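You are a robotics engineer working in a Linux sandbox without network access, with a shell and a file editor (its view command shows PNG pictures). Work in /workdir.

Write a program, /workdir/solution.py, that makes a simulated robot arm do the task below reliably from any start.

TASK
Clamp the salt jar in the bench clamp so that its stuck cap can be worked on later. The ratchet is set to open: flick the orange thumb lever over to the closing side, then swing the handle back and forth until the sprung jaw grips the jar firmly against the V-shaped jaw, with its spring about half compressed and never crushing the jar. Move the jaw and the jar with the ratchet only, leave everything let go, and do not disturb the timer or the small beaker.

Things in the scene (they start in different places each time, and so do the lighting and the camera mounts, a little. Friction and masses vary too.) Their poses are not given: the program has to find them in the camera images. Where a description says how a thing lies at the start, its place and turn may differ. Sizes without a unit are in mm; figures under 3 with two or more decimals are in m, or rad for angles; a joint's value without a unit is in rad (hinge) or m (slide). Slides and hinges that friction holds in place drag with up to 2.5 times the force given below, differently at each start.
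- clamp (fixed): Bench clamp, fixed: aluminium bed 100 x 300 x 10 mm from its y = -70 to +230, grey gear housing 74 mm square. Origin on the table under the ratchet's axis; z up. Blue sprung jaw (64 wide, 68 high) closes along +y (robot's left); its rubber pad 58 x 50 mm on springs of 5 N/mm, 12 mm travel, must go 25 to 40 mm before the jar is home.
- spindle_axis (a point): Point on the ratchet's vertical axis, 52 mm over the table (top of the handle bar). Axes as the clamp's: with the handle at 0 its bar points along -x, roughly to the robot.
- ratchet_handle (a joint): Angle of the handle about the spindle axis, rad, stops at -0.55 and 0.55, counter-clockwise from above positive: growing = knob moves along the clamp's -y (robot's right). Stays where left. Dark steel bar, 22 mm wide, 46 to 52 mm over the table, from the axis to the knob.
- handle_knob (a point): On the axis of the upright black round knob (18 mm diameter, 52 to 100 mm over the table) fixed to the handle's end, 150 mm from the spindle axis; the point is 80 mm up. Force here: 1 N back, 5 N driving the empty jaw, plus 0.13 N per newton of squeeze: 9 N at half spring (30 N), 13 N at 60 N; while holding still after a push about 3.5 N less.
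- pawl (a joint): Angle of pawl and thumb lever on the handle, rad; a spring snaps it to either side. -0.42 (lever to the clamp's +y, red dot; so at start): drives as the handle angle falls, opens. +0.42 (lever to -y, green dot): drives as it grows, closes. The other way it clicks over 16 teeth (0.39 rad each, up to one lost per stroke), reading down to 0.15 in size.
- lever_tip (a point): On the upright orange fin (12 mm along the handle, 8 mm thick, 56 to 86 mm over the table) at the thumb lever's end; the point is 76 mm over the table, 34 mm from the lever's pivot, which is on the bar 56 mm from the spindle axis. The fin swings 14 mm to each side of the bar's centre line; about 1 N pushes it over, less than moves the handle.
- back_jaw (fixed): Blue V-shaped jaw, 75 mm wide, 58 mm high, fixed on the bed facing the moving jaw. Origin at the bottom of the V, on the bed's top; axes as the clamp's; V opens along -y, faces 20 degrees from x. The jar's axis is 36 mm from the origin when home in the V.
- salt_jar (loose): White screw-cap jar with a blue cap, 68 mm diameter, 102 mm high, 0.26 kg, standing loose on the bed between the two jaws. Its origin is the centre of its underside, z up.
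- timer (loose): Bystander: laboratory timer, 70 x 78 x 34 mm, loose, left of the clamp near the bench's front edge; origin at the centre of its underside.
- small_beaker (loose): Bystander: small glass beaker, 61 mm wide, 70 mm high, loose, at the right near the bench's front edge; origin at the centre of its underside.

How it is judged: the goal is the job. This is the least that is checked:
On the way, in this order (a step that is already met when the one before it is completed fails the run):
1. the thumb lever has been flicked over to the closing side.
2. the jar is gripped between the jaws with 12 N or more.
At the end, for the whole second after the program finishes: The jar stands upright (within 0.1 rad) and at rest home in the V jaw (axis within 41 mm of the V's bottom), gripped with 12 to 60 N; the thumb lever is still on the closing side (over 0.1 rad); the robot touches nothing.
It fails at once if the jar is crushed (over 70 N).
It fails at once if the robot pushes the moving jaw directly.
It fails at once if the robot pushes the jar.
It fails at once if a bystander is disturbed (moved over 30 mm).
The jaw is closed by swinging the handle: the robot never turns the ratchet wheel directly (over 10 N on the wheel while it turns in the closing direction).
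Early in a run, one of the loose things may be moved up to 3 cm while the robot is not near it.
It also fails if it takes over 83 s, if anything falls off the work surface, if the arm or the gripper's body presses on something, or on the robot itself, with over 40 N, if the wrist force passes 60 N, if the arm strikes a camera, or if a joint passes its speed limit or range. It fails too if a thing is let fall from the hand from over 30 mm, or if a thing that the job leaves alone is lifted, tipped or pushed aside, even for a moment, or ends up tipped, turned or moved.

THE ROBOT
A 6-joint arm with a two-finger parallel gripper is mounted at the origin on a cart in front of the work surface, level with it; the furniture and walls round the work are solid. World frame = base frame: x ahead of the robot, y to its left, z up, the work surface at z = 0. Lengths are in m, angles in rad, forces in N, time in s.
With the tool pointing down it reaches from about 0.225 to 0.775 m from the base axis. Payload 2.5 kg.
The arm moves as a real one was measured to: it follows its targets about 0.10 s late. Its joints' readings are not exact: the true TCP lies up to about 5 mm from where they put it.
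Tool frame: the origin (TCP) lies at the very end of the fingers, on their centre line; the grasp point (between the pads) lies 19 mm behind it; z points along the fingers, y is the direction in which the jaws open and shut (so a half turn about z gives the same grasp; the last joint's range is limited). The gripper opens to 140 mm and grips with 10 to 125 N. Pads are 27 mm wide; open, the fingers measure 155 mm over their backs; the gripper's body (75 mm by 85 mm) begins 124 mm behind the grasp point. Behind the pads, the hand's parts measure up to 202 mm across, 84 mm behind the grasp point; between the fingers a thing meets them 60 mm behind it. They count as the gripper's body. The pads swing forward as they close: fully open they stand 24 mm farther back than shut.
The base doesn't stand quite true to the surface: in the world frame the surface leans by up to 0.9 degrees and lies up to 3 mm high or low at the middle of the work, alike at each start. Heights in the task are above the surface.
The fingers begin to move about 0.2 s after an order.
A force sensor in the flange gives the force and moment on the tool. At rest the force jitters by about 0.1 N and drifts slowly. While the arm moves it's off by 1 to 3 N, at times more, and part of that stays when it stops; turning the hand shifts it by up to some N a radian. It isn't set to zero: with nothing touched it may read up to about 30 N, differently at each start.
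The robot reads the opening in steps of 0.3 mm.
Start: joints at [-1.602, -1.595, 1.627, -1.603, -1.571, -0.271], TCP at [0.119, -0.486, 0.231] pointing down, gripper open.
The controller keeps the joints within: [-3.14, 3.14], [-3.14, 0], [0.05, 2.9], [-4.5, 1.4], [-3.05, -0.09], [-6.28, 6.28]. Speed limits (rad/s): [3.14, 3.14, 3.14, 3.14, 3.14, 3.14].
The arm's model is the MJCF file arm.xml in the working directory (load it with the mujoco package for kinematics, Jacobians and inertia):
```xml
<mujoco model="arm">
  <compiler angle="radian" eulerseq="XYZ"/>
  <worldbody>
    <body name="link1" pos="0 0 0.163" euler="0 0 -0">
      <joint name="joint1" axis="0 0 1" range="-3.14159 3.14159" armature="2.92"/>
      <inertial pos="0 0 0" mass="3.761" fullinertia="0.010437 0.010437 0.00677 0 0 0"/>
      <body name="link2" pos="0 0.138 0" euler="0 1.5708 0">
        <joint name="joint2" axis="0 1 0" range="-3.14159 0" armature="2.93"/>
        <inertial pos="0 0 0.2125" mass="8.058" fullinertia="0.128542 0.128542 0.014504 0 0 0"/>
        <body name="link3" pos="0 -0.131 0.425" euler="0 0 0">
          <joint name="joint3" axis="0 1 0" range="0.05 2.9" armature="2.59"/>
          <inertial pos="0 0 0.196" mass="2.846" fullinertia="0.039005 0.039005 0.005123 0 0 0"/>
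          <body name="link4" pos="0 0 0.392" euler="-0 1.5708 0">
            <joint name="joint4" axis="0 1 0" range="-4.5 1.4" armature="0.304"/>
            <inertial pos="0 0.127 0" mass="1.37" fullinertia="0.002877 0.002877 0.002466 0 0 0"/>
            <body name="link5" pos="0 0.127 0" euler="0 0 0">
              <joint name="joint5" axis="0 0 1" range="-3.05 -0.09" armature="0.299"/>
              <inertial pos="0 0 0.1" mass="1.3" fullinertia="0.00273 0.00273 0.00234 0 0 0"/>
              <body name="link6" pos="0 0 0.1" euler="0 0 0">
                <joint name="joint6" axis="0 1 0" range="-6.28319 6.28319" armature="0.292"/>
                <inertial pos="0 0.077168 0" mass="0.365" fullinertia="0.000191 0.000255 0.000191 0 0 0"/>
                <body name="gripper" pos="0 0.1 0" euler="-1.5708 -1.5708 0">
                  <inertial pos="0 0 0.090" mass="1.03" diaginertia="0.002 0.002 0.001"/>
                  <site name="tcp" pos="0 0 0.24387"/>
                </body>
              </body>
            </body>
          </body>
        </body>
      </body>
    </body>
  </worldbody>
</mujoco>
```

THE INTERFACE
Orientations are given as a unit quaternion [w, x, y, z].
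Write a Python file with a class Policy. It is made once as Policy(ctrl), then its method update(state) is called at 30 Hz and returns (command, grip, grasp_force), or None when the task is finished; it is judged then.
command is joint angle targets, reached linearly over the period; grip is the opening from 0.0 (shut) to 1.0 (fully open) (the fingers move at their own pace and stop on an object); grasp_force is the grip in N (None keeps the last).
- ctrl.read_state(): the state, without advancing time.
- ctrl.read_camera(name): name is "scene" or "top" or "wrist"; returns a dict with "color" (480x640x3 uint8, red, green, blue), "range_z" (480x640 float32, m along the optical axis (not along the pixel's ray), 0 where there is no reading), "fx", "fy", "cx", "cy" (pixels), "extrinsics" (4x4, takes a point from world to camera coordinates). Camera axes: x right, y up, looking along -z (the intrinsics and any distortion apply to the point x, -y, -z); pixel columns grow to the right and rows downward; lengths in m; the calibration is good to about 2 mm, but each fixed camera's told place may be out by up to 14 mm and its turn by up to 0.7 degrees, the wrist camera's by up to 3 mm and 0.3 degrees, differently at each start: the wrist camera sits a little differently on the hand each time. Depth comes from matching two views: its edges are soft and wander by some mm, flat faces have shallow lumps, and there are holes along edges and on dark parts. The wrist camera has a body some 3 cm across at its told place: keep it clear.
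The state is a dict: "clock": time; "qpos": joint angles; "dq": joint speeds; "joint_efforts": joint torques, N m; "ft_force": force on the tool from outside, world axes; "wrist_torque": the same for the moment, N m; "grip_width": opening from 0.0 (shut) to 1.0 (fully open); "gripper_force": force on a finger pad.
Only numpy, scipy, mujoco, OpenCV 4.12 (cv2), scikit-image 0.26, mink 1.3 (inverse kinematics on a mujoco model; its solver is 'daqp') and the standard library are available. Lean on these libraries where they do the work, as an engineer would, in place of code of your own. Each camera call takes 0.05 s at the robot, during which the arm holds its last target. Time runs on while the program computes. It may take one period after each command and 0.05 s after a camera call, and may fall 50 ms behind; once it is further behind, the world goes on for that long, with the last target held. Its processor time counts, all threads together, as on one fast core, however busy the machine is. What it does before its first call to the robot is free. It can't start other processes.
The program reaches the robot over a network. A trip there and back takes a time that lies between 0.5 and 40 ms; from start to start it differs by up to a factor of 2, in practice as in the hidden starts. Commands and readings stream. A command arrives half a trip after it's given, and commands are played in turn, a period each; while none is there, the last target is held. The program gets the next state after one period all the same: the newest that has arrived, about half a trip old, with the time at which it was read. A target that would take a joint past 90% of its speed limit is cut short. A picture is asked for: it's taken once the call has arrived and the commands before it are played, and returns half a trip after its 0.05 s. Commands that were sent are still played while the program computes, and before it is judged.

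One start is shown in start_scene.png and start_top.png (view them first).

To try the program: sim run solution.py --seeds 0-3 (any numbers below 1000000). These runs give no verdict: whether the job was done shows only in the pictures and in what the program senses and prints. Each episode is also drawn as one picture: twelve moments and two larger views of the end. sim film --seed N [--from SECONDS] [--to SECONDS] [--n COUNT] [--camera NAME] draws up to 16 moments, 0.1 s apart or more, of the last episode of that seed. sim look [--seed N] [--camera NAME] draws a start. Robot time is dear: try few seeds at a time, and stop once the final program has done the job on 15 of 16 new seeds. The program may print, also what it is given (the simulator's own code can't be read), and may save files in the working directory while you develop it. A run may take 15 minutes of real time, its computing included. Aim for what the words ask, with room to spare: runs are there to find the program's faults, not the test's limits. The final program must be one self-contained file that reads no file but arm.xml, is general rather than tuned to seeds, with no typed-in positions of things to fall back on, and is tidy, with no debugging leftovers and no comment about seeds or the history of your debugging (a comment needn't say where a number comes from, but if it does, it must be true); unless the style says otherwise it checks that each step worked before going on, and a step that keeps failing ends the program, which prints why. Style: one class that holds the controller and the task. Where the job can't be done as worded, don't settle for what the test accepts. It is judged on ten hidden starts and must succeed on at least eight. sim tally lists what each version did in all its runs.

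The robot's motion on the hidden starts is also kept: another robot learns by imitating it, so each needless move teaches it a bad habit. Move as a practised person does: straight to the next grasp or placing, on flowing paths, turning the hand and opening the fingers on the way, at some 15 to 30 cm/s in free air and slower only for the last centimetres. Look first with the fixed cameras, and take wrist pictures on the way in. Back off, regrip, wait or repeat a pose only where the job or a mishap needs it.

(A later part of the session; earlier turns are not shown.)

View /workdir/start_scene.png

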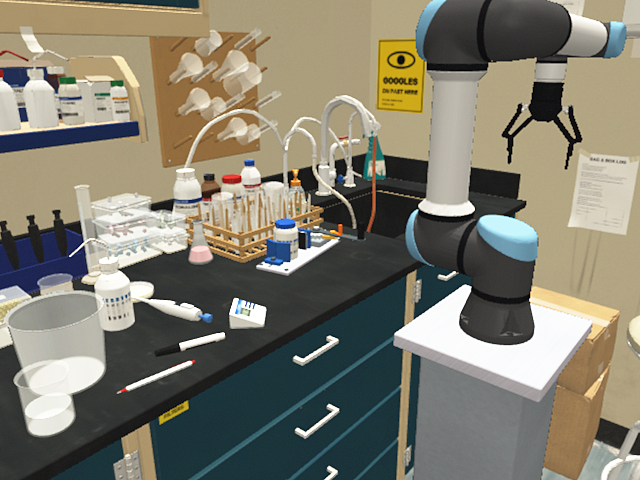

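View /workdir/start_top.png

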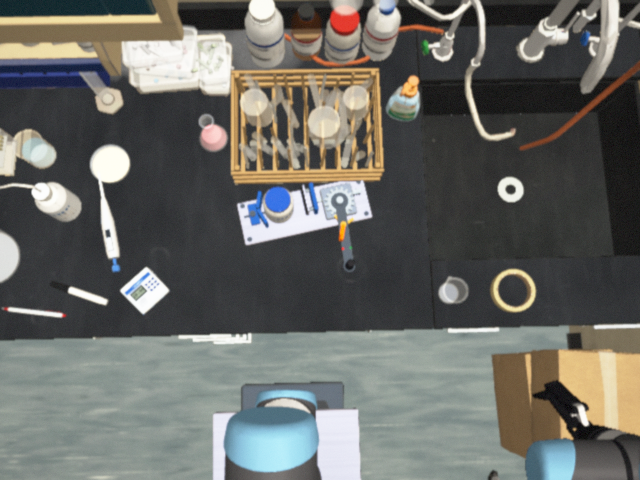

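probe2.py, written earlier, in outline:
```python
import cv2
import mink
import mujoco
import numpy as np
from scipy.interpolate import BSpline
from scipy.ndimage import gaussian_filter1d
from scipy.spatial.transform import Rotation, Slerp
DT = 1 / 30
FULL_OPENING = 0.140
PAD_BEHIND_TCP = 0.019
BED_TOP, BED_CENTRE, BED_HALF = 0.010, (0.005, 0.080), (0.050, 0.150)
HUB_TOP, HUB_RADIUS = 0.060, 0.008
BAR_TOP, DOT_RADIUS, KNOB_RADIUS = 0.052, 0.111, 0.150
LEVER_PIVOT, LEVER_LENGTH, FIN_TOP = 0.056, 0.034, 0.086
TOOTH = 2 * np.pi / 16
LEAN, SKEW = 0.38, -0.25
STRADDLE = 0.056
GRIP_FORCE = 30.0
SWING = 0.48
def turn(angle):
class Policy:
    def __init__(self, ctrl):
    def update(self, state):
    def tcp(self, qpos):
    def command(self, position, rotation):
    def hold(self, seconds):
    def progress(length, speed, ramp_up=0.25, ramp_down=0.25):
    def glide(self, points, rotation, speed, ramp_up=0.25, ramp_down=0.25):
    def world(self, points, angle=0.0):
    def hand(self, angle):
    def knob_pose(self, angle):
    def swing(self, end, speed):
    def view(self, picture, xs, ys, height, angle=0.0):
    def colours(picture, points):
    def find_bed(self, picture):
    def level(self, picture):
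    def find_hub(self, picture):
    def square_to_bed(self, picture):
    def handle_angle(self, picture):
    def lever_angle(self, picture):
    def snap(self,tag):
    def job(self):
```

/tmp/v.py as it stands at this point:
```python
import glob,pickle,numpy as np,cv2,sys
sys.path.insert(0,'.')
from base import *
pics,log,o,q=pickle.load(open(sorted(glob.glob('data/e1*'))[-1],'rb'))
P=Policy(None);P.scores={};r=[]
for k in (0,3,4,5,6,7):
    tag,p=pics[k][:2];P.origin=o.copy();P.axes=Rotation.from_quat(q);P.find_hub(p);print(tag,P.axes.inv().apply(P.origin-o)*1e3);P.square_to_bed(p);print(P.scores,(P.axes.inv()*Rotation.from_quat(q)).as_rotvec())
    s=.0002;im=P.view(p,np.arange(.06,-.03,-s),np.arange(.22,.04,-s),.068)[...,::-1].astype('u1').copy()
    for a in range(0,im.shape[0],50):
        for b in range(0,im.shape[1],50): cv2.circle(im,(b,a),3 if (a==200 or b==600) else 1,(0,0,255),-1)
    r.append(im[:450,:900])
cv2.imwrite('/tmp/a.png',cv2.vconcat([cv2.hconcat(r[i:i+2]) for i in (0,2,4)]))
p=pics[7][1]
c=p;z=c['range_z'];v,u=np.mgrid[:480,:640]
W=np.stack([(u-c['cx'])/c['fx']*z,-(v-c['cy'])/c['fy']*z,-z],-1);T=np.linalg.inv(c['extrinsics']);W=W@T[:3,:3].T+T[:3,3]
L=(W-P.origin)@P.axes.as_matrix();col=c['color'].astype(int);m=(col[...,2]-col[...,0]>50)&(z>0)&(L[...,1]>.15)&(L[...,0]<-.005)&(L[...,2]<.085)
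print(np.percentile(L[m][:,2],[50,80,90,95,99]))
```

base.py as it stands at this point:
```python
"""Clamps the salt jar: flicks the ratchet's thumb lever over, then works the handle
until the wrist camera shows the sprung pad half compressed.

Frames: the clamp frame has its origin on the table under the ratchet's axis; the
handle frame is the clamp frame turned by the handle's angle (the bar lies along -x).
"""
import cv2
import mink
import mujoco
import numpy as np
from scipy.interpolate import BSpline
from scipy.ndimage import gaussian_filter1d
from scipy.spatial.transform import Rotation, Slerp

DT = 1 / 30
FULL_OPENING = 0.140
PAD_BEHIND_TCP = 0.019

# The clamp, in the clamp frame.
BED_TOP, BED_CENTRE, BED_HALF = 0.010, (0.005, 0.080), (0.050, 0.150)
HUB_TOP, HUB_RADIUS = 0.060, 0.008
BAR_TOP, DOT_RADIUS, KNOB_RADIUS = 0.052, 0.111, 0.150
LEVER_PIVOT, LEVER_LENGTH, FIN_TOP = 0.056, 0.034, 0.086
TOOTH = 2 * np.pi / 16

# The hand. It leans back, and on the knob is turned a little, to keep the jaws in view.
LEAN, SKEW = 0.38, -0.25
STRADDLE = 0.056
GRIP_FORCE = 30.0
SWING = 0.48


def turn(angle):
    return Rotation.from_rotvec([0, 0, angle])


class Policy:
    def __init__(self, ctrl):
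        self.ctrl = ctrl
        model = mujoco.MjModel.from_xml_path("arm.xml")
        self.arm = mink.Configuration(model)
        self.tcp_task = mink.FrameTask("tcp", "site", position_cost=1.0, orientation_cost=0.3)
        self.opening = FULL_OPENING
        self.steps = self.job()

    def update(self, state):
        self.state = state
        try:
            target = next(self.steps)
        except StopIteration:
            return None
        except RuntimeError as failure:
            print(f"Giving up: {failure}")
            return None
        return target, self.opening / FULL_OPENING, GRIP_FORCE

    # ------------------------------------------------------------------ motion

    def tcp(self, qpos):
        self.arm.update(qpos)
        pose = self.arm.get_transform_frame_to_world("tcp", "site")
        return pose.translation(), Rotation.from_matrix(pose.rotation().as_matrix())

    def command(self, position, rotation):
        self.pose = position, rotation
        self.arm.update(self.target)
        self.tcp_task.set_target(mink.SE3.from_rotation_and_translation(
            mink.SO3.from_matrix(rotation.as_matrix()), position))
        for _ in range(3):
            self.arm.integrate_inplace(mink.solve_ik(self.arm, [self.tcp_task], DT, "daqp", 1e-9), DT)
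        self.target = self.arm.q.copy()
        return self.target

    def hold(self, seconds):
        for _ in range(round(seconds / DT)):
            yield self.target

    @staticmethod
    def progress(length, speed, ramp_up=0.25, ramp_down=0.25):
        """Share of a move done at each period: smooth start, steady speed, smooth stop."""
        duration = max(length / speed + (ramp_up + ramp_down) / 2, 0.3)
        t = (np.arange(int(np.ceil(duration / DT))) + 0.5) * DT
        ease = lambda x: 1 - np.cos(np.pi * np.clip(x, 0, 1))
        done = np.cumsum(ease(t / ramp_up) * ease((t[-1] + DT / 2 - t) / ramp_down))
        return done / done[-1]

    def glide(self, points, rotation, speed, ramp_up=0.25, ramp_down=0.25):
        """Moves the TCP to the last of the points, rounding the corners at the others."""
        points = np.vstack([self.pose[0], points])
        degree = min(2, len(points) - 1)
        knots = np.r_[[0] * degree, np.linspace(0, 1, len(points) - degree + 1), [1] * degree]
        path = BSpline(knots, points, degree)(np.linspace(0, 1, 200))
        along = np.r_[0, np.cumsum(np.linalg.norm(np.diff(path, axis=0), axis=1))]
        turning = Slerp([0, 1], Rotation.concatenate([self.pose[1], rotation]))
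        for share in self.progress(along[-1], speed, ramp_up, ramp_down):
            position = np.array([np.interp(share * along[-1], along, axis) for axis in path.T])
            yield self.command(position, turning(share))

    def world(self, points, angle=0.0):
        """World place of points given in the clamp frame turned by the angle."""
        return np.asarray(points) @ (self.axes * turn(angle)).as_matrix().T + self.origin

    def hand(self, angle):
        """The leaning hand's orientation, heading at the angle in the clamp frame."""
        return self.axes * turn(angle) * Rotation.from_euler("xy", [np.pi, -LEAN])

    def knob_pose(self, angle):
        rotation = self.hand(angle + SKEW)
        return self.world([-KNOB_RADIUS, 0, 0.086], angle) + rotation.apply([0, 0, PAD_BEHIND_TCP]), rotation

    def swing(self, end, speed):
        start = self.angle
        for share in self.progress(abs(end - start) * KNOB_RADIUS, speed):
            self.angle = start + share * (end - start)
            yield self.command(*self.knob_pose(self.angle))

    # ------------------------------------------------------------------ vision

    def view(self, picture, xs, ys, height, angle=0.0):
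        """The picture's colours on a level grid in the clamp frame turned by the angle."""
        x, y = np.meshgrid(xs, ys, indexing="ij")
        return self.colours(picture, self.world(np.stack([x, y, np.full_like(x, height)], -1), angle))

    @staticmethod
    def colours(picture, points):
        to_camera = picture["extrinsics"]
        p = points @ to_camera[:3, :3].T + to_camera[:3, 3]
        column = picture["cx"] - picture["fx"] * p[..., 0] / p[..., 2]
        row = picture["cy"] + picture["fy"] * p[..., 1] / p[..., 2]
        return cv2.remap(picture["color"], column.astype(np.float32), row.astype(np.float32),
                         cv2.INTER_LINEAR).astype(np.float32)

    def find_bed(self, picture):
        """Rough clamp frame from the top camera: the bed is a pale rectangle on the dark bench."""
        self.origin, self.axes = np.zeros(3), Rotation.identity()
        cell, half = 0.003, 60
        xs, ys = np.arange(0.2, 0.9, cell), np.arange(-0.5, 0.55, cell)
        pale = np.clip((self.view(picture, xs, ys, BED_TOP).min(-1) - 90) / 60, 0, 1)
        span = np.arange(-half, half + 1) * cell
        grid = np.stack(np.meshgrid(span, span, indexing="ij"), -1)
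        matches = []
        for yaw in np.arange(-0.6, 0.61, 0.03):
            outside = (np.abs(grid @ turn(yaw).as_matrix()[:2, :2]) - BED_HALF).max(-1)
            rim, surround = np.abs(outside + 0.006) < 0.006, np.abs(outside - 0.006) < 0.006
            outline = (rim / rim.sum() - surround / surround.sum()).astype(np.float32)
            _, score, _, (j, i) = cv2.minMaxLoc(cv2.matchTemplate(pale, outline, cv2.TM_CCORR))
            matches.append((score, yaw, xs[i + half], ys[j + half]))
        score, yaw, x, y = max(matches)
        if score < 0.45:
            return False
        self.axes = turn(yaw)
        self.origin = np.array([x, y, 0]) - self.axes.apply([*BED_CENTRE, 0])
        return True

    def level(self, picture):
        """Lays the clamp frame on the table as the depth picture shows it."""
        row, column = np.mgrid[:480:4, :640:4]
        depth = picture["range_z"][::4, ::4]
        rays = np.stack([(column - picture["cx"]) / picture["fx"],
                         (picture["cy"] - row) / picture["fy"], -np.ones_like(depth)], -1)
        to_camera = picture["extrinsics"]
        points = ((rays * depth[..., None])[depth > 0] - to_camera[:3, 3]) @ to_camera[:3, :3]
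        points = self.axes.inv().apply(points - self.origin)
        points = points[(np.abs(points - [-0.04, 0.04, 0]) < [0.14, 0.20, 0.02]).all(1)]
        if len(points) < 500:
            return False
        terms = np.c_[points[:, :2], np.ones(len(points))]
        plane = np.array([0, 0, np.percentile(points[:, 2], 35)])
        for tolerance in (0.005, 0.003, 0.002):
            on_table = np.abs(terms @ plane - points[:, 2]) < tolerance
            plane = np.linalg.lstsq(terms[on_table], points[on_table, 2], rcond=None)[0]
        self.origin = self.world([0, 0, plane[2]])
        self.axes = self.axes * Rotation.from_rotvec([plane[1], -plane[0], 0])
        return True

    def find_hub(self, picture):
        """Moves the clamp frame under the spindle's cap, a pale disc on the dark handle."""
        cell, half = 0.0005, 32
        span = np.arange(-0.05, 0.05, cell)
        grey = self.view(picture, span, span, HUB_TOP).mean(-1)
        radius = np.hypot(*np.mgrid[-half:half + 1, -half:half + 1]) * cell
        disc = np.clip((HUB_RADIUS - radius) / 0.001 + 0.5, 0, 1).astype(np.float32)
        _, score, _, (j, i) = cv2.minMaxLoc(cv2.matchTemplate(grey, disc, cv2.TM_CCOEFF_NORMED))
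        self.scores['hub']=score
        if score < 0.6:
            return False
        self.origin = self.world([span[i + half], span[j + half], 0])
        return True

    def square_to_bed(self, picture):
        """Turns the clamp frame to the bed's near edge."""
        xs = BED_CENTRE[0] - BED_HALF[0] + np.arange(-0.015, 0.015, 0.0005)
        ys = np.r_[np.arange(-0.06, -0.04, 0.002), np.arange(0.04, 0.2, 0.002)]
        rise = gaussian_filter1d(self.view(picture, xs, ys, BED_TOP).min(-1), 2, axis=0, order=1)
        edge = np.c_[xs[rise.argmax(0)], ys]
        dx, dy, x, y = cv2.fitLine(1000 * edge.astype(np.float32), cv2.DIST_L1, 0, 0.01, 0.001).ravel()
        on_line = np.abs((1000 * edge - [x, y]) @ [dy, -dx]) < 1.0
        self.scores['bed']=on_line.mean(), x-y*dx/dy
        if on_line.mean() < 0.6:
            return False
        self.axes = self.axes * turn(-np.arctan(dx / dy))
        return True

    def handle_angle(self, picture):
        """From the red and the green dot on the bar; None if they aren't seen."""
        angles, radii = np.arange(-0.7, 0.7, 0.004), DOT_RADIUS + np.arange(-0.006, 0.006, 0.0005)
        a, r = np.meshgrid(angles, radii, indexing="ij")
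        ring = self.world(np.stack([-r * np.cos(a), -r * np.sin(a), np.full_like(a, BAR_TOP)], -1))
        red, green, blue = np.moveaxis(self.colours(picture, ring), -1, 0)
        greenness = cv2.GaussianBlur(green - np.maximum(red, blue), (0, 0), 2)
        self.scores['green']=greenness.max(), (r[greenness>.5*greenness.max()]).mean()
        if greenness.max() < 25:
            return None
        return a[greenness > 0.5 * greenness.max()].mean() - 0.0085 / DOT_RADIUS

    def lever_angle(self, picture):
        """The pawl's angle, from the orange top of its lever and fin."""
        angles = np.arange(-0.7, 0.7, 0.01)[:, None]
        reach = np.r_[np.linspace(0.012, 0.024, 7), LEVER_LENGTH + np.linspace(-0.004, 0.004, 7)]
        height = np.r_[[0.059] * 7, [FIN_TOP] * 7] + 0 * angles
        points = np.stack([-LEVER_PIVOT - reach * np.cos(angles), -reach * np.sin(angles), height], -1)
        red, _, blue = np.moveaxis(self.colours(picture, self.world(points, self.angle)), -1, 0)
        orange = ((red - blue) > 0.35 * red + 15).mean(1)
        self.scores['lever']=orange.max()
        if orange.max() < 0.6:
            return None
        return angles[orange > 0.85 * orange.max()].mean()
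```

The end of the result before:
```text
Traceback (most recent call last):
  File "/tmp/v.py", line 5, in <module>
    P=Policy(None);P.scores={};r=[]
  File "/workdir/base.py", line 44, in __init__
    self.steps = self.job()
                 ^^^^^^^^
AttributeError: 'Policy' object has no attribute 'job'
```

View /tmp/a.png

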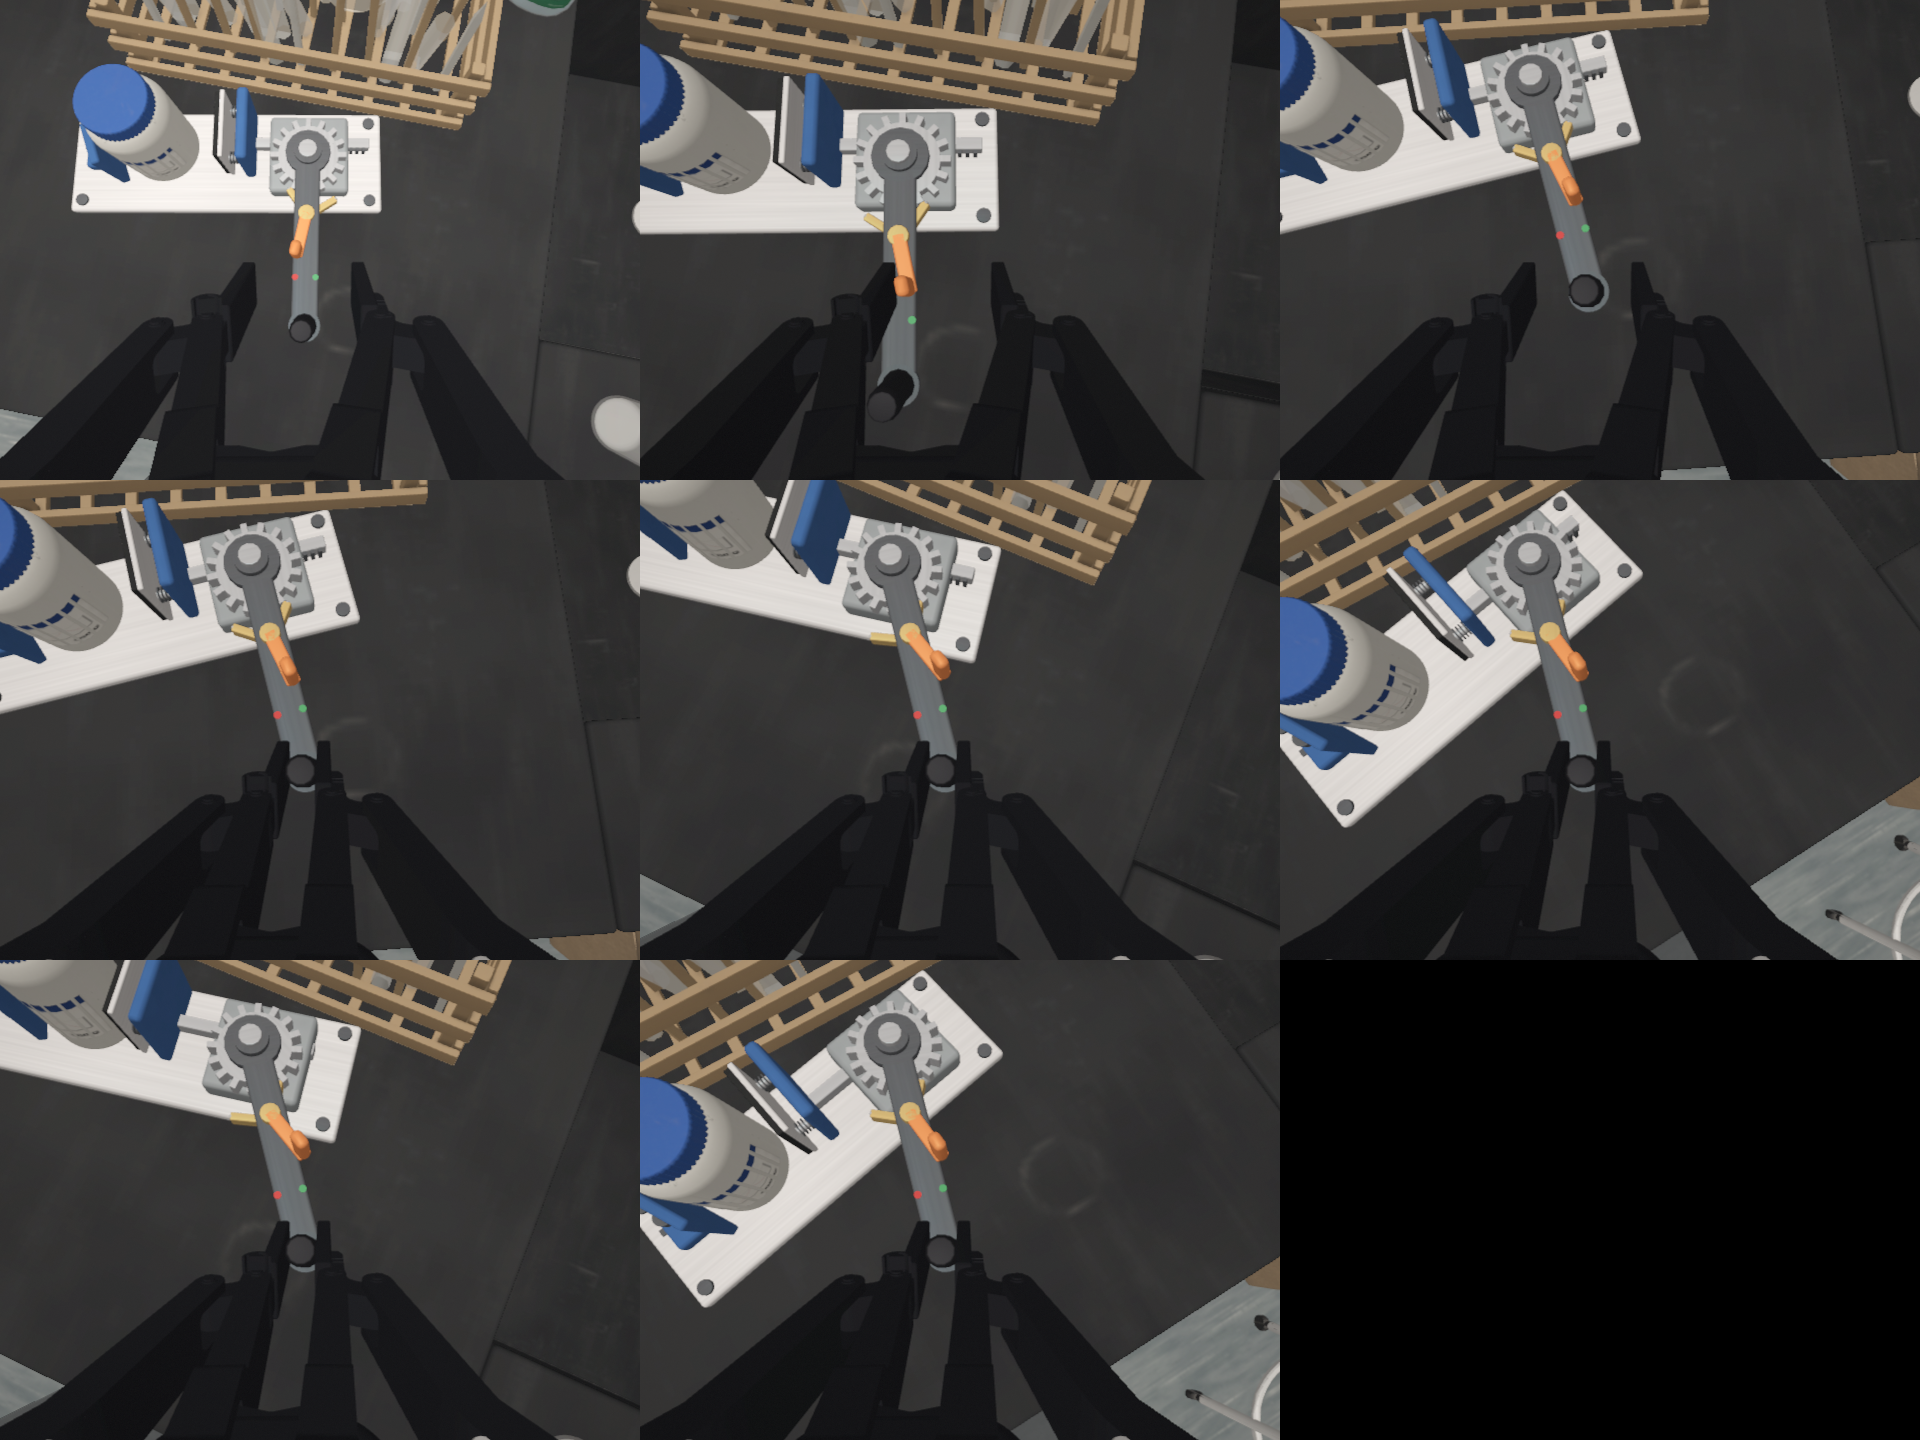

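```bash
cd /workdir; sed -i 's/from base/from probe2/' /tmp/v.py; python3 /tmp/v.py
```

View /tmp/a.png

```text
look [ 7.30743172e-15  4.09857427e-14 -3.27541819e-16]
{'hub': 0.7644699215888977, 'bed': (np.float64(1.0), np.float32(-45.221313))} [-5.96311612e-19  2.16840586e-19 -4.09837160e-03]
grip [ 2.65457106e-14 -1.00000000e+00 -2.47005957e-16]
{'hub': 0.6774623394012451, 'bed': (np.float64(1.0), np.float32(-46.999992))} [-8.13151629e-19  2.16840434e-19 -4.37113883e-08]
0.48 [ 1.50000000e+00 -1.00000000e+00 -9.08350516e-17]
{'hub': 0.6598295569419861, 'bed': (np.float64(0.9666666666666667), np.float32(-45.822037))} [ 2.08709074e-18 -2.16840597e-19 -4.23725089e-03]
-0.48 [-1.50000000e+00 -5.00000000e-01 -4.43151243e-16]
{'hub': 0.6657207012176514, 'bed': (np.float64(0.9888888888888889), np.float32(-46.192307))} [ 2.98155781e-19 -3.25260852e-19 -3.84612498e-03]
0.48 [ 1.50000000e+00 -1.00000000e+00 -9.08350516e-17]
{'hub': 0.6614560484886169, 'bed': (np.float64(0.9666666666666667), np.float32(-45.810356))} [ 1.40946392e-18  1.08420301e-19 -4.31020651e-03]
-0.48 [-1.50000000e+00 -5.00000000e-01 -4.43151243e-16]
{'hub': 0.672235369682312, 'bed': (np.float64(0.9888888888888889), np.float32(-46.191177))} [-1.24683320e-18  0.00000000e+00 -3.67648993e-03]
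[0.0665343  0.0674341  0.06780697 0.06811647 0.06880686]
```

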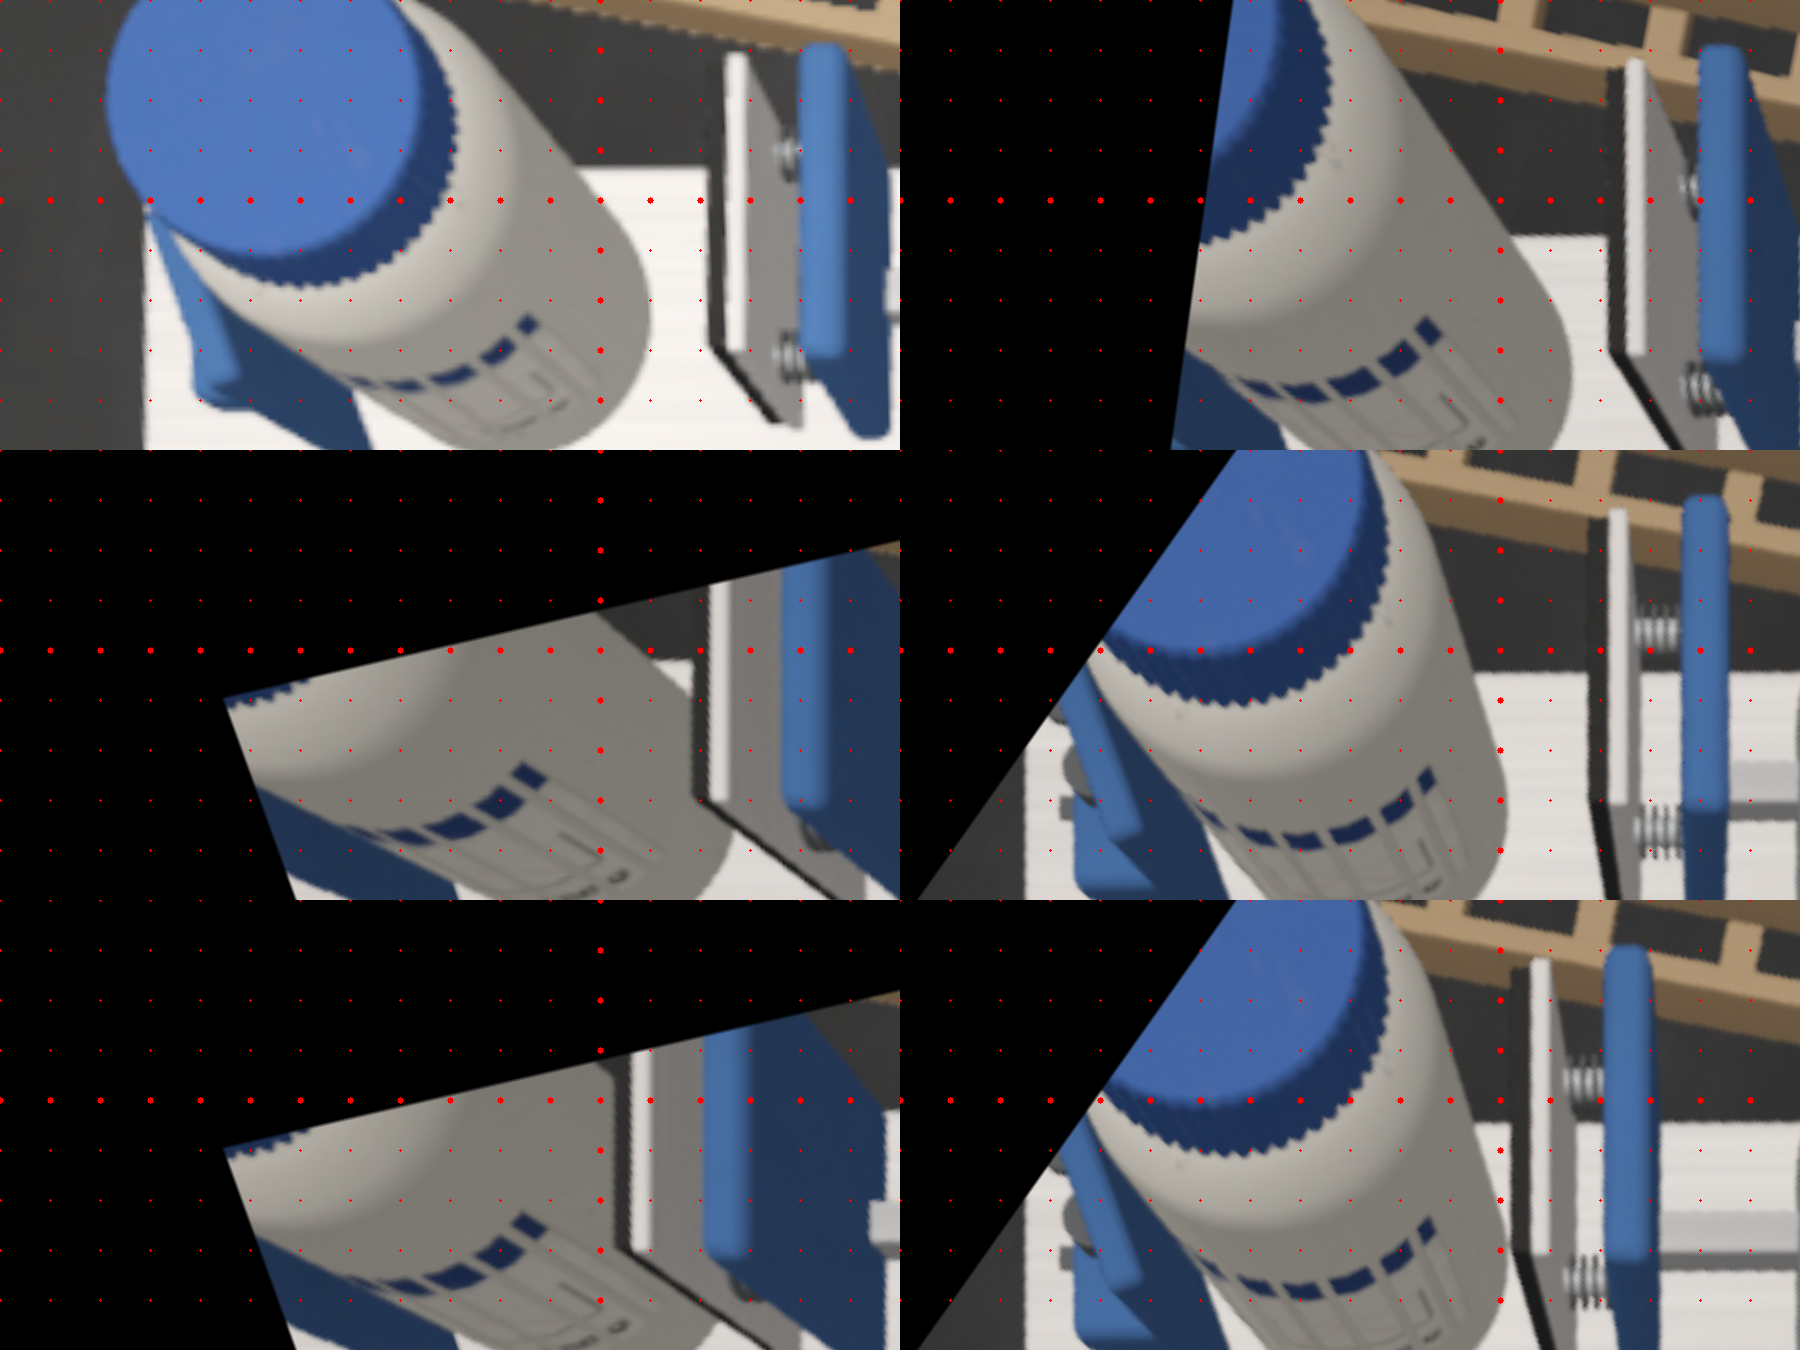

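```bash
cd /workdir; cat > solution.py <<'E'
"""Clamps the salt jar: flicks the ratchet's thumb lever over, then works the handle
until the wrist camera shows the sprung pad half compressed.

The clamp frame has its origin on the table under the ratchet's axis and the jaw closes
along its +y. Turned by the handle's angle, it has the handle's bar along its -x.
"""
import cv2
import mink
import mujoco
import numpy as np
from scipy.interpolate import BSpline
from scipy.ndimage import gaussian_filter1d
from scipy.spatial.transform import Rotation, Slerp

DT = 1 / 30
FULL_OPENING = 0.140
PADS_BEHIND_TCP = 0.019

# The clamp's shape, in the clamp frame.
BED_TOP, BED_CENTRE, BED_HALF = 0.010, np.array([0.005, 0.080]), np.array([0.050, 0.150])
HUB_TOP, HUB_RADIUS = 0.060, 0.008
BAR_TOP, KNOB_REACH, KNOB_WIDTH = 0.052, 0.150, 0.018
DOT_REACH, DOT_ASIDE = 0.110, 0.0085
LEVER_PIVOT, LEVER_LENGTH, LEVER_TOP, FIN_TOP = 0.056, 0.034, 0.059, 0.086
JAWS_X, JAW_TOP, PLATE_TOP = 0.020, 0.068, 0.066
V_SLOPE = np.tan(np.radians(20))
V_TO_PLATE = 0.074          # from the V's bottom to the pad's plate, with the jar home
FREE_GAP = 0.0146           # from the jaw's face to the plate's face, with the spring slack
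LEAST_TRAVEL = 0.025        # the pad goes at least this far before the jar is home
JAW_PER_RAD = 0.020
TOOTH = 2 * np.pi / 16

# The job.
HALF_SPRING, SPRING_TOLERANCE, SPRING_RATE = 0.006, 0.001, 5000.0
STROKE_END = 0.48           # short of the handle's stop
PAWL_DROP = 0.11            # swung back beyond a tooth, for the pawl to drop behind it
CLOSING_SIDE = 0.1
JAM_FORCE = 28.0
ATTEMPTS, MOST_STROKES = 4, 10

# The hand. It leans back, and is turned a little on the knob, to keep the jaws in view.
LEAN, SKEW = 0.38, -0.25
STRADDLE = 0.056            # opening that passes either side of the fin and of the knob
GRIP_FORCE = 30.0
GRASP_HEIGHT, FLICK_HEIGHT, LOOK_HEIGHT = 0.086, 0.071, 0.140
GIVE, MOST_GIVE = 0.00025, 0.004    # m/s per N of side load on the knob, and its limit


def turn(angle):
    return Rotation.from_rotvec([0, 0, angle])


class Policy:
    def __init__(self, ctrl):
        self.ctrl = ctrl
        self.arm = mink.Configuration(mujoco.MjModel.from_xml_path("arm.xml"))
        self.tcp_task = mink.FrameTask("tcp", "site", position_cost=1.0, orientation_cost=0.3)
        self.opening = STRADDLE
        self.origin, self.axes = np.zeros(3), Rotation.identity()   # the clamp frame
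        self.angle = 0.0            # of the handle
        self.plate_home = None      # the y of the pad's plate at which the jar is home
        self.steps = self.job()

    def update(self, state):
        self.state = state
        target = next(self.steps, None)
        return None if target is None else (target, self.opening / FULL_OPENING, GRIP_FORCE)

    # ---------------------------------------------------------------- the job

    def job(self):
        self.target = self.state["qpos"].copy()
        self.pose = self.tcp(self.target)
        if not any(self.find_bed(self.ctrl.read_camera("top")) for _ in range(ATTEMPTS)):
            print("Giving up: the top camera does not show the clamp.")
            return
        yield from self.glide([self.look_point()], self.hand(0), 0.30, ramps=(0.5, 0.6))

        for attempt in range(ATTEMPTS + 1):
            if not any(self.survey() for _ in range(ATTEMPTS)):
                print("Giving up: the wrist camera does not show the ratchet and the jaws.")
                return
            if self.lever > CLOSING_SIDE and self.squeeze > HALF_SPRING - 1.5 * SPRING_TOLERANCE:
                print(f"Jar clamped: spring compressed {1000 * self.squeeze:.1f} mm, "
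                      f"about {SPRING_RATE * self.squeeze:.0f} N.")
                return
            if attempt == ATTEMPTS:
                print(f"Giving up: the jar is not clamped after {ATTEMPTS} attempts.")
                return
            if self.lever > CLOSING_SIDE:
                yield from self.reach_knob([-KNOB_REACH, 0, 0.11])
            else:
                yield from self.flick(beyond=0.002 * (1 + attempt))
                yield from self.reach_knob([-0.100, 0, FLICK_HEIGHT])
            trouble = (yield from self.grasp_knob()) or (yield from self.ratchet())
            if trouble:
                print(f"Letting go: {trouble}.")
            yield from self.let_go()

    def flick(self, beyond):
        """Comes down astride the fin and pushes it over with the inside of the left finger."""
        reach = LEVER_PIVOT + LEVER_LENGTH - 0.005
        path = [[-reach - 0.010, 0.003, 0.120], [-reach, 0.003, 0.092], [-reach, 0.003, FLICK_HEIGHT],
                [-reach, -STRADDLE / 2 - beyond, FLICK_HEIGHT]]
        yield from self.glide(self.world(path, self.angle), self.hand(self.angle), 0.14)

    def reach_knob(self, via):
        rotation = self.hand(self.angle + SKEW)
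        via, knob = self.world([via, [-KNOB_REACH, 0, GRASP_HEIGHT]], self.angle)
        yield from self.glide([via, knob + rotation.apply([0, 0, PADS_BEHIND_TCP])], rotation, 0.15)

    def grasp_knob(self):
        """Grips the knob and works out the arc to swing it on. Returns what went wrong, if anything."""
        self.opening = 0.0
        yield from self.hold(0.2)
        self.force_zero = self.state["ft_force"].copy()
        yield from self.hold(1.0, until=lambda: self.state["gripper_force"] > GRIP_FORCE / 2)
        if not self.holding_knob():
            return "the fingers missed the knob"
        if not self.survey():
            return "the ratchet is not seen from the knob"
        # The knob is now midway between the fingers, which shows how far the camera is out sideways.
        position, rotation = self.tcp(self.state["qpos"])
        sideways = rotation.apply([0, 1, 0])
        seen = self.world([-KNOB_REACH, 0, GRASP_HEIGHT], self.angle)
        self.spindle = self.origin + sideways * (sideways @ (position - seen))
        self.handle_axes = self.axes
        to_handle = (self.axes * turn(self.angle)).inv()
        self.grasp = to_handle.apply(self.pose[0] - self.spindle), to_handle * self.pose[1]
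        self.given = np.zeros(3)
        return None

    def holding_knob(self):
        return abs(self.state["grip_width"] * FULL_OPENING - KNOB_WIDTH) < 0.006

    def ratchet(self):
        """Works the handle until the spring is half compressed. Returns what went wrong, if anything."""
        bite = self.angle       # from this handle angle on, the pawl may drive the jaw
        for _ in range(MOST_STROKES):
            if self.lever < CLOSING_SIDE:
                return "the thumb lever is on the opening side"
            to_go = self.travel_left()
            end = min(bite + to_go / JAW_PER_RAD, STROKE_END)
            to_go -= (end - bite) * JAW_PER_RAD
            last = to_go < SPRING_TOLERANCE
            if not (yield from self.swing(end, 0.14, slowing=0.7 if last else 0.25)):
                return "the handle jammed or slipped from the fingers"
            bite = end
            if last:
                yield from self.hold(0.1)
                if not self.survey():
                    return "the jaws are not seen from the knob"
                to_go = self.travel_left()
                if to_go < SPRING_TOLERANCE:
                    return None
                if end < STROKE_END:
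                    continue
            bite -= TOOTH * (1 if to_go < TOOTH * JAW_PER_RAD else 2)
            if not (yield from self.swing(bite - PAWL_DROP, 0.14)):
                return "the handle jammed or slipped from the fingers"
            if not self.survey():
                return "the jaws are not seen from the knob"
        return "the strokes do not close the jaw"

    def travel_left(self):
        """How far the jaw has yet to go for the spring to be half compressed."""
        pressing = self.squeeze > 2 * SPRING_TOLERANCE
        free = 0.0 if pressing else max(self.plate_home - self.plate, 0.0)
        return free + HALF_SPRING - self.squeeze

    def let_go(self):
        self.opening = STRADDLE
        yield from self.hold(1.0, until=lambda: self.state["grip_width"] * FULL_OPENING > 1.5 * KNOB_WIDTH)
        position, rotation = self.pose
        above = position + self.axes.apply([0, 0, LOOK_HEIGHT - GRASP_HEIGHT + PADS_BEHIND_TCP])
        yield from self.glide([above], rotation, 0.18)

    # ---------------------------------------------------------------- motion

    def world(self, points, angle=0.0):
        """World places of points given in the clamp frame turned by the angle."""
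        return np.asarray(points) @ (self.axes * turn(angle)).as_matrix().T + self.origin

    def look_point(self):
        return self.world([-0.138, 0, LOOK_HEIGHT])

    def hand(self, heading):
        return self.axes * turn(heading) * Rotation.from_euler("xy", [np.pi, -LEAN])

    def tcp(self, qpos):
        self.arm.update(qpos)
        pose = self.arm.get_transform_frame_to_world("tcp", "site")
        return pose.translation(), Rotation.from_matrix(pose.rotation().as_matrix())

    def command(self, position, rotation):
        """Joint targets that put the TCP at the pose."""
        self.pose = position, rotation
        self.tcp_task.set_target(mink.SE3.from_rotation_and_translation(
            mink.SO3.from_matrix(rotation.as_matrix()), position))
        self.arm.update(self.target)
        for _ in range(3):
            self.arm.integrate_inplace(mink.solve_ik(self.arm, [self.tcp_task], DT, "daqp", 1e-9), DT)
        self.target = self.arm.q.copy()
        return self.target

    def hold(self, seconds, until=lambda: False):
        for _ in range(round(seconds / DT)):
            if until():
                return
            yield self.target

    @staticmethod
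    def progress(length, speed, ramps):
        """Share of a move done at each period: smooth start, steady speed, smooth stop."""
        periods = int(np.ceil((length / speed + sum(ramps) / 2) / DT))
        t = (np.arange(periods) + 0.5) * DT
        rise, fall = np.clip(t / ramps[0], 0, 1), np.clip(t[::-1] / ramps[1], 0, 1)
        done = np.cumsum((1 - np.cos(np.pi * rise)) * (1 - np.cos(np.pi * fall)))
        return done / done[-1]

    def glide(self, points, rotation, speed, ramps=(0.25, 0.25)):
        """Moves the TCP to the last of the points, rounding the corners at the others."""
        points = np.vstack([self.pose[0], points])
        degree = min(2, len(points) - 1)
        knots = np.r_[[0] * degree, np.linspace(0, 1, len(points) - degree + 1), [1] * degree]
        path = BSpline(knots, points, degree)(np.linspace(0, 1, 200))
        along = np.r_[0, np.cumsum(np.linalg.norm(np.diff(path, axis=0), axis=1))]
        turning = Slerp([0, 1], Rotation.concatenate([self.pose[1], rotation]))
        for share in self.progress(along[-1], speed, ramps):
            position = np.array([np.interp(share * along[-1], along, axis) for axis in path.T])
            yield self.command(position, turning(share))

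    def swing(self, end, speed, slowing=0.25):
        """Swings the gripped knob to the angle, giving way to loads across its arc. False if it can't."""
        start = self.grasp_angle()
        for share in self.progress(abs(end - start) * KNOB_REACH, speed, (0.25, slowing)):
            handle = self.handle_axes * turn(start + share * (end - start))
            force = handle.inv().apply(self.state["ft_force"] - self.force_zero)
            if abs(force[1]) > JAM_FORCE or not self.holding_knob():
                return False
            self.given = np.clip(self.given + GIVE * DT * force * [1, 0, 1], -MOST_GIVE, MOST_GIVE)
            yield self.command(self.spindle + handle.apply(self.grasp[0] + self.given), handle * self.grasp[1])
        return True

    def grasp_angle(self):
        """The handle angle that the commanded pose of the gripping hand stands for."""
        return (self.handle_axes.inv() * self.pose[1] * self.grasp[1].inv()).as_rotvec()[2]

    # ---------------------------------------------------------------- vision

    @staticmethod
    def colours(picture, points):
        """The picture's colours at a 2-D array of world points."""
        to_camera = picture["extrinsics"]
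        p = points @ to_camera[:3, :3].T + to_camera[:3, 3]
        column = picture["cx"] - picture["fx"] * p[..., 0] / p[..., 2]
        row = picture["cy"] + picture["fy"] * p[..., 1] / p[..., 2]
        return cv2.remap(picture["color"].astype(np.float32), column.astype(np.float32),
                         row.astype(np.float32), cv2.INTER_LINEAR)

    def view(self, picture, xs, ys, height, slope=0.0):
        """The picture's colours on a level grid in the clamp frame, its lines of equal y sloped if asked."""
        x, y = np.meshgrid(xs, ys, indexing="ij")
        y = y + slope * (x - JAWS_X)
        return self.colours(picture, self.world(np.stack([x, y, np.full_like(x, height)], -1)))

    def find_bed(self, picture):
        """Rough clamp frame from the top camera: the bed is a pale rectangle on the dark bench."""
        cell, half = 0.003, 60
        xs, ys = np.arange(0.2, 0.9, cell), np.arange(-0.5, 0.55, cell)
        pale = np.clip((self.view(picture, xs, ys, BED_TOP).min(-1) - 90) / 60, 0, 1)
        span = np.arange(-half, half + 1) * cell
        grid = np.stack(np.meshgrid(span, span, indexing="ij"), -1)
        matches = []
        for yaw in np.arange(-0.6, 0.61, 0.03):
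            outside = (np.abs(grid @ turn(yaw).as_matrix()[:2, :2]) - BED_HALF).max(-1)
            rim, surround = np.abs(outside + 0.006) < 0.006, np.abs(outside - 0.006) < 0.006
            outline = (rim / rim.sum() - surround / surround.sum()).astype(np.float32)
            _, score, _, (j, i) = cv2.minMaxLoc(cv2.matchTemplate(pale, outline, cv2.TM_CCORR))
            matches.append((score, yaw, xs[i + half], ys[j + half]))
        score, yaw, x, y = max(matches)
        if score < 0.4:
            return False
        self.axes = turn(yaw)
        self.origin = np.array([x, y, 0]) - self.axes.apply([*BED_CENTRE, 0])
        return True

    def survey(self):
        """Reads the clamp frame, the handle, the lever and the jaws from one wrist picture."""
        picture = self.ctrl.read_camera("wrist")
        readers = (self.find_table, self.find_hub, self.square_to_bed,
                   self.read_handle, self.read_lever, self.read_jaw)
        if not all(read(picture) for read in readers):
            return False
        if self.plate_home is None:
            self.plate_home = self.plate + LEAST_TRAVEL
        v_bottom = self.find_v(picture)
        if v_bottom is not None:
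            self.plate_home = v_bottom - V_TO_PLATE
        return True

    def find_table(self, picture):
        """Lays the clamp frame on the table as the depth picture shows it."""
        row, column = np.mgrid[:480:4, :640:4]
        depth = picture["range_z"][::4, ::4]
        rays = np.stack([(column - picture["cx"]) / picture["fx"],
                         (picture["cy"] - row) / picture["fy"], -np.ones_like(depth)], -1)
        to_camera = picture["extrinsics"]
        points = ((rays * depth[..., None])[depth > 0] - to_camera[:3, 3]) @ to_camera[:3, :3]
        points = self.axes.inv().apply(points - self.origin)
        points = points[(np.abs(points - [-0.04, 0.04, 0]) < [0.14, 0.20, 0.02]).all(1)]
        if len(points) < 500:
            return False
        terms = np.c_[points[:, :2], np.ones(len(points))]
        plane = np.array([0, 0, np.percentile(points[:, 2], 35)])
        for tolerance in (0.005, 0.003, 0.002):
            on_table = np.abs(terms @ plane - points[:, 2]) < tolerance
            plane = np.linalg.lstsq(terms[on_table], points[on_table, 2], rcond=None)[0]
        self.origin = self.world([0, 0, plane[2]])
        self.axes = self.axes * Rotation.from_rotvec([plane[1], -plane[0], 0])
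        return True

    def find_hub(self, picture):
        """Moves the clamp frame under the spindle's cap, a pale disc on the dark handle."""
        cell, half = 0.0005, 24
        span = np.arange(-0.05, 0.05, cell)
        pale = self.view(picture, span, span, HUB_TOP).min(-1)
        radius = np.hypot(*np.mgrid[-half:half + 1, -half:half + 1]) * cell
        disc = np.clip((HUB_RADIUS - radius) / 0.001 + 0.5, 0, 1).astype(np.float32)
        _, score, _, (j, i) = cv2.minMaxLoc(cv2.matchTemplate(pale, disc, cv2.TM_CCOEFF_NORMED))
        if score < 0.7:
            return False
        self.origin = self.world([span[i + half], span[j + half], 0])
        return True

    def square_to_bed(self, picture):
        """Turns the clamp frame parallel to the bed's near edge."""
        xs = BED_CENTRE[0] - BED_HALF[0] + np.arange(-0.015, 0.015, 0.00025)
        ys = np.arange(-0.06, 0.2, 0.002)
        rise = gaussian_filter1d(self.view(picture, xs, ys, BED_TOP).min(-1), 4, axis=0, order=1)
        edge = np.c_[xs[rise.argmax(0)], ys]
        dx, dy, x, y = cv2.fitLine(1000 * edge.astype(np.float32), cv2.DIST_L1, 0, 0.01, 0.001).ravel()
        on_line = np.abs((1000 * edge - [x, y]) @ [dy, -dx]) < 1.0
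        if on_line.mean() < 0.5:
            return False
        self.axes = self.axes * turn(-np.polyfit(edge[on_line, 1], edge[on_line, 0], 1)[0])
        return True

    def read_handle(self, picture):
        """The handle's angle, from the green dot on its bar."""
        a, r = np.meshgrid(np.arange(-0.7, 0.7, 0.004), DOT_REACH + np.arange(-0.007, 0.007, 0.0005), indexing="ij")
        ring = self.world(np.stack([-r * np.cos(a), -r * np.sin(a), np.full_like(a, BAR_TOP)], -1))
        red, green, blue = np.moveaxis(self.colours(picture, ring), -1, 0)
        greenness = cv2.GaussianBlur(green - np.maximum(red, blue), (0, 0), 2)
        if greenness.max() < 20:
            return False
        self.angle = a[greenness > 0.5 * greenness.max()].mean() - DOT_ASIDE / DOT_REACH
        return True

    def read_lever(self, picture):
        """The pawl's angle, from the orange tops of its lever and fin."""
        angles = np.arange(-0.7, 0.7, 0.01)[:, None]
        reach = np.r_[np.linspace(0.012, 0.024, 7), LEVER_LENGTH + np.linspace(-0.004, 0.004, 7)]
        height = np.broadcast_to(np.repeat([LEVER_TOP, FIN_TOP], 7), (len(angles), 14))
        points = np.stack([-LEVER_PIVOT - reach * np.cos(angles), -reach * np.sin(angles), height], -1)
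        red, _, blue = np.moveaxis(self.colours(picture, self.world(points, self.angle)), -1, 0)
        orange = (blue < 0.65 * red - 15).mean(1)
        if orange.max() < 0.6:
            return False
        self.lever = angles[orange > 0.85 * orange.max()].mean()
        return True

    def read_jaw(self, picture):
        """Where the pad's plate is, and how far the spring between it and the blue jaw is compressed."""
        xs, ys = np.arange(-0.005, 0.012, 0.001), np.arange(0.04, 0.15, 0.0001)
        red, _, blue = np.median(self.view(picture, xs, ys, JAW_TOP), 0).T
        is_blue = blue > 1.5 * red + 5
        ends = np.flatnonzero(is_blue[:-1] & ~is_blue[1:])
        if len(ends) == 0:
            return False
        face, _ = self.falling_edge(ys, blue - red, ys[ends[0]] - 0.0015, ys[ends[0]] + 0.0015)
        pale = np.median(self.view(picture, xs, ys, PLATE_TOP), 0).min(-1)
        plate, contrast = self.falling_edge(ys, pale, face + 0.0015, face + FREE_GAP + 0.002)
        if contrast < 50:
            return False
        self.plate, self.squeeze = plate, FREE_GAP - (plate - face)
        return True

    def find_v(self, picture):
        """The y of the V's bottom, from the foot of its near face and the bed's end; None if hidden."""
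        bed_end = BED_CENTRE[1] + BED_HALF[1]
        ys = np.arange(0.13, bed_end + 0.015, 0.0001)
        pale = np.median(self.view(picture, np.arange(-0.042, -0.028, 0.001), ys, BED_TOP), 0).min(-1)
        end, end_contrast = self.falling_edge(ys, pale, bed_end - 0.005, bed_end + 0.005)
        face = np.median(self.view(picture, np.arange(-0.015, -0.010, 0.0005), ys, BED_TOP, V_SLOPE), 0)
        nearest = self.plate_home + V_TO_PLATE
        foot, contrast = self.falling_edge(ys, face.min(-1), nearest - 0.005, nearest + 0.020)
        red, _, blue = face[np.searchsorted(ys, foot + 0.002)]
        in_view = pale[np.searchsorted(ys, end + 0.003)] > 0
        if min(contrast, end_contrast) < 70 or blue < 1.5 * red + 5 or not in_view:
            return None
        return foot + bed_end - end

    @staticmethod
    def falling_edge(ys, values, low, high):
        """Place and size of the steepest fall of the values between low and high."""
        blur = 0.0005 / (ys[1] - ys[0])
        slope = np.where((ys > low) & (ys < high), gaussian_filter1d(values, blur, order=1), 0)
        place = ys[slope.argmin()]
        before, after = np.interp([place - 0.0015, place + 0.0015], ys, values)
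        return place, before - after
E
cat > /tmp/off.py <<'E'
import glob,pickle,numpy as np,cv2,sys,time
sys.path.insert(0,'.')
import solution as S
from solution import *
class C:
    def read_camera(s,n): return s.p
def run(p,o,ax,tag,P=None):
    c=C();c.p=p;P=Policy(c);P.origin=o.copy();P.axes=ax
    t=time.process_time();ok=P.survey();t=time.process_time()-t
    if not ok: print(tag,'FAIL',[r(p) for r in (P.find_table,P.find_hub,P.square_to_bed,P.read_handle,P.read_lever,P.read_jaw)]);return
    v=P.find_v(p)
    print(f"{tag:6} o={np.round(P.origin*1e3,1)} r={np.round(P.axes.as_rotvec(),4)} a={P.angle:.3f} lev={P.lever:.2f} plate={P.plate*1e3:.1f} sq={P.squeeze*1e3:.2f} V={v and round(v*1e3,1)} t={t:.3f}")
for f in sorted(glob.glob('data/p1*')):
    a,o,out=pickle.load(open(f,'rb'))
    for x in out: run(x['wrist'],o,turn(a),'p1')
pics,log,o,q=pickle.load(open(sorted(glob.glob('data/e1*'))[-1],'rb'))
for x in pics: run(x[1],x[2],Rotation.from_quat(x[3]),x[0])
E
python3 /tmp/off.py
```

```text
p1     o=[580.5  62.   -5.5] r=[-0.0021  0.0032 -0.0127] a=-0.155 lev=-0.39 plate=75.6 sq=-0.70 V=None t=0.021
p1     o=[580.5  62.   -5.4] r=[-0.0021  0.0033 -0.0129] a=-0.155 lev=-0.39 plate=75.5 sq=-0.50 V=None t=0.018
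p1     o=[596.3 -94.6  -4.1] r=[0.0027 0.003  0.1768] a=-0.013 lev=-0.21 plate=75.8 sq=-0.80 V=188.2 t=0.018
p1     o=[596.3 -94.6  -4. ] r=[0.0027 0.0026 0.1771] a=-0.010 lev=-0.21 plate=75.3 sq=-0.50 V=195.5 t=0.019
look   o=[596.8 -93.6  -4.7] r=[0.0081 0.0017 0.1788] a=-0.010 lev=-0.16 plate=75.6 sq=-0.70 V=187.9 t=0.018
flick  o=[597.4 -94.1  -4. ] r=[0.0071 0.0026 0.1792] a=0.010 lev=0.27 plate=75.2 sq=-1.00 V=None t=0.017
knob   o=[596.5 -94.7  -4.5] r=[ 0.0079 -0.      0.1791] a=0.011 lev=0.18 plate=75.4 sq=-0.70 V=None t=0.017
grip   o=[596.9 -94.6  -4.5] r=[ 8.100e-03 -1.000e-04  1.791e-01] a=-0.001 lev=0.18 plate=75.5 sq=-0.70 V=None t=0.018
0.48   o=[597.9 -94.5  -3.7] r=[0.0078 0.0031 0.1792] a=0.484 lev=0.36 plate=78.9 sq=-1.10 V=None t=0.022
-0.48  o=[595.5 -94.9  -4.7] r=[ 0.0048 -0.0029  0.1793] a=-0.475 lev=0.32 plate=78.8 sq=-0.30 V=187.3 t=0.018
0.48   o=[597.9 -94.5  -3.8] r=[0.0076 0.0035 0.1792] a=0.484 lev=0.36 plate=94.7 sq=-1.20 V=None t=0.019
-0.48  o=[595.5 -94.9  -4.7] r=[ 0.005  -0.0027  0.1793] a=-0.475 lev=0.32 plate=94.6 sq=-0.50 V=None t=0.017
```

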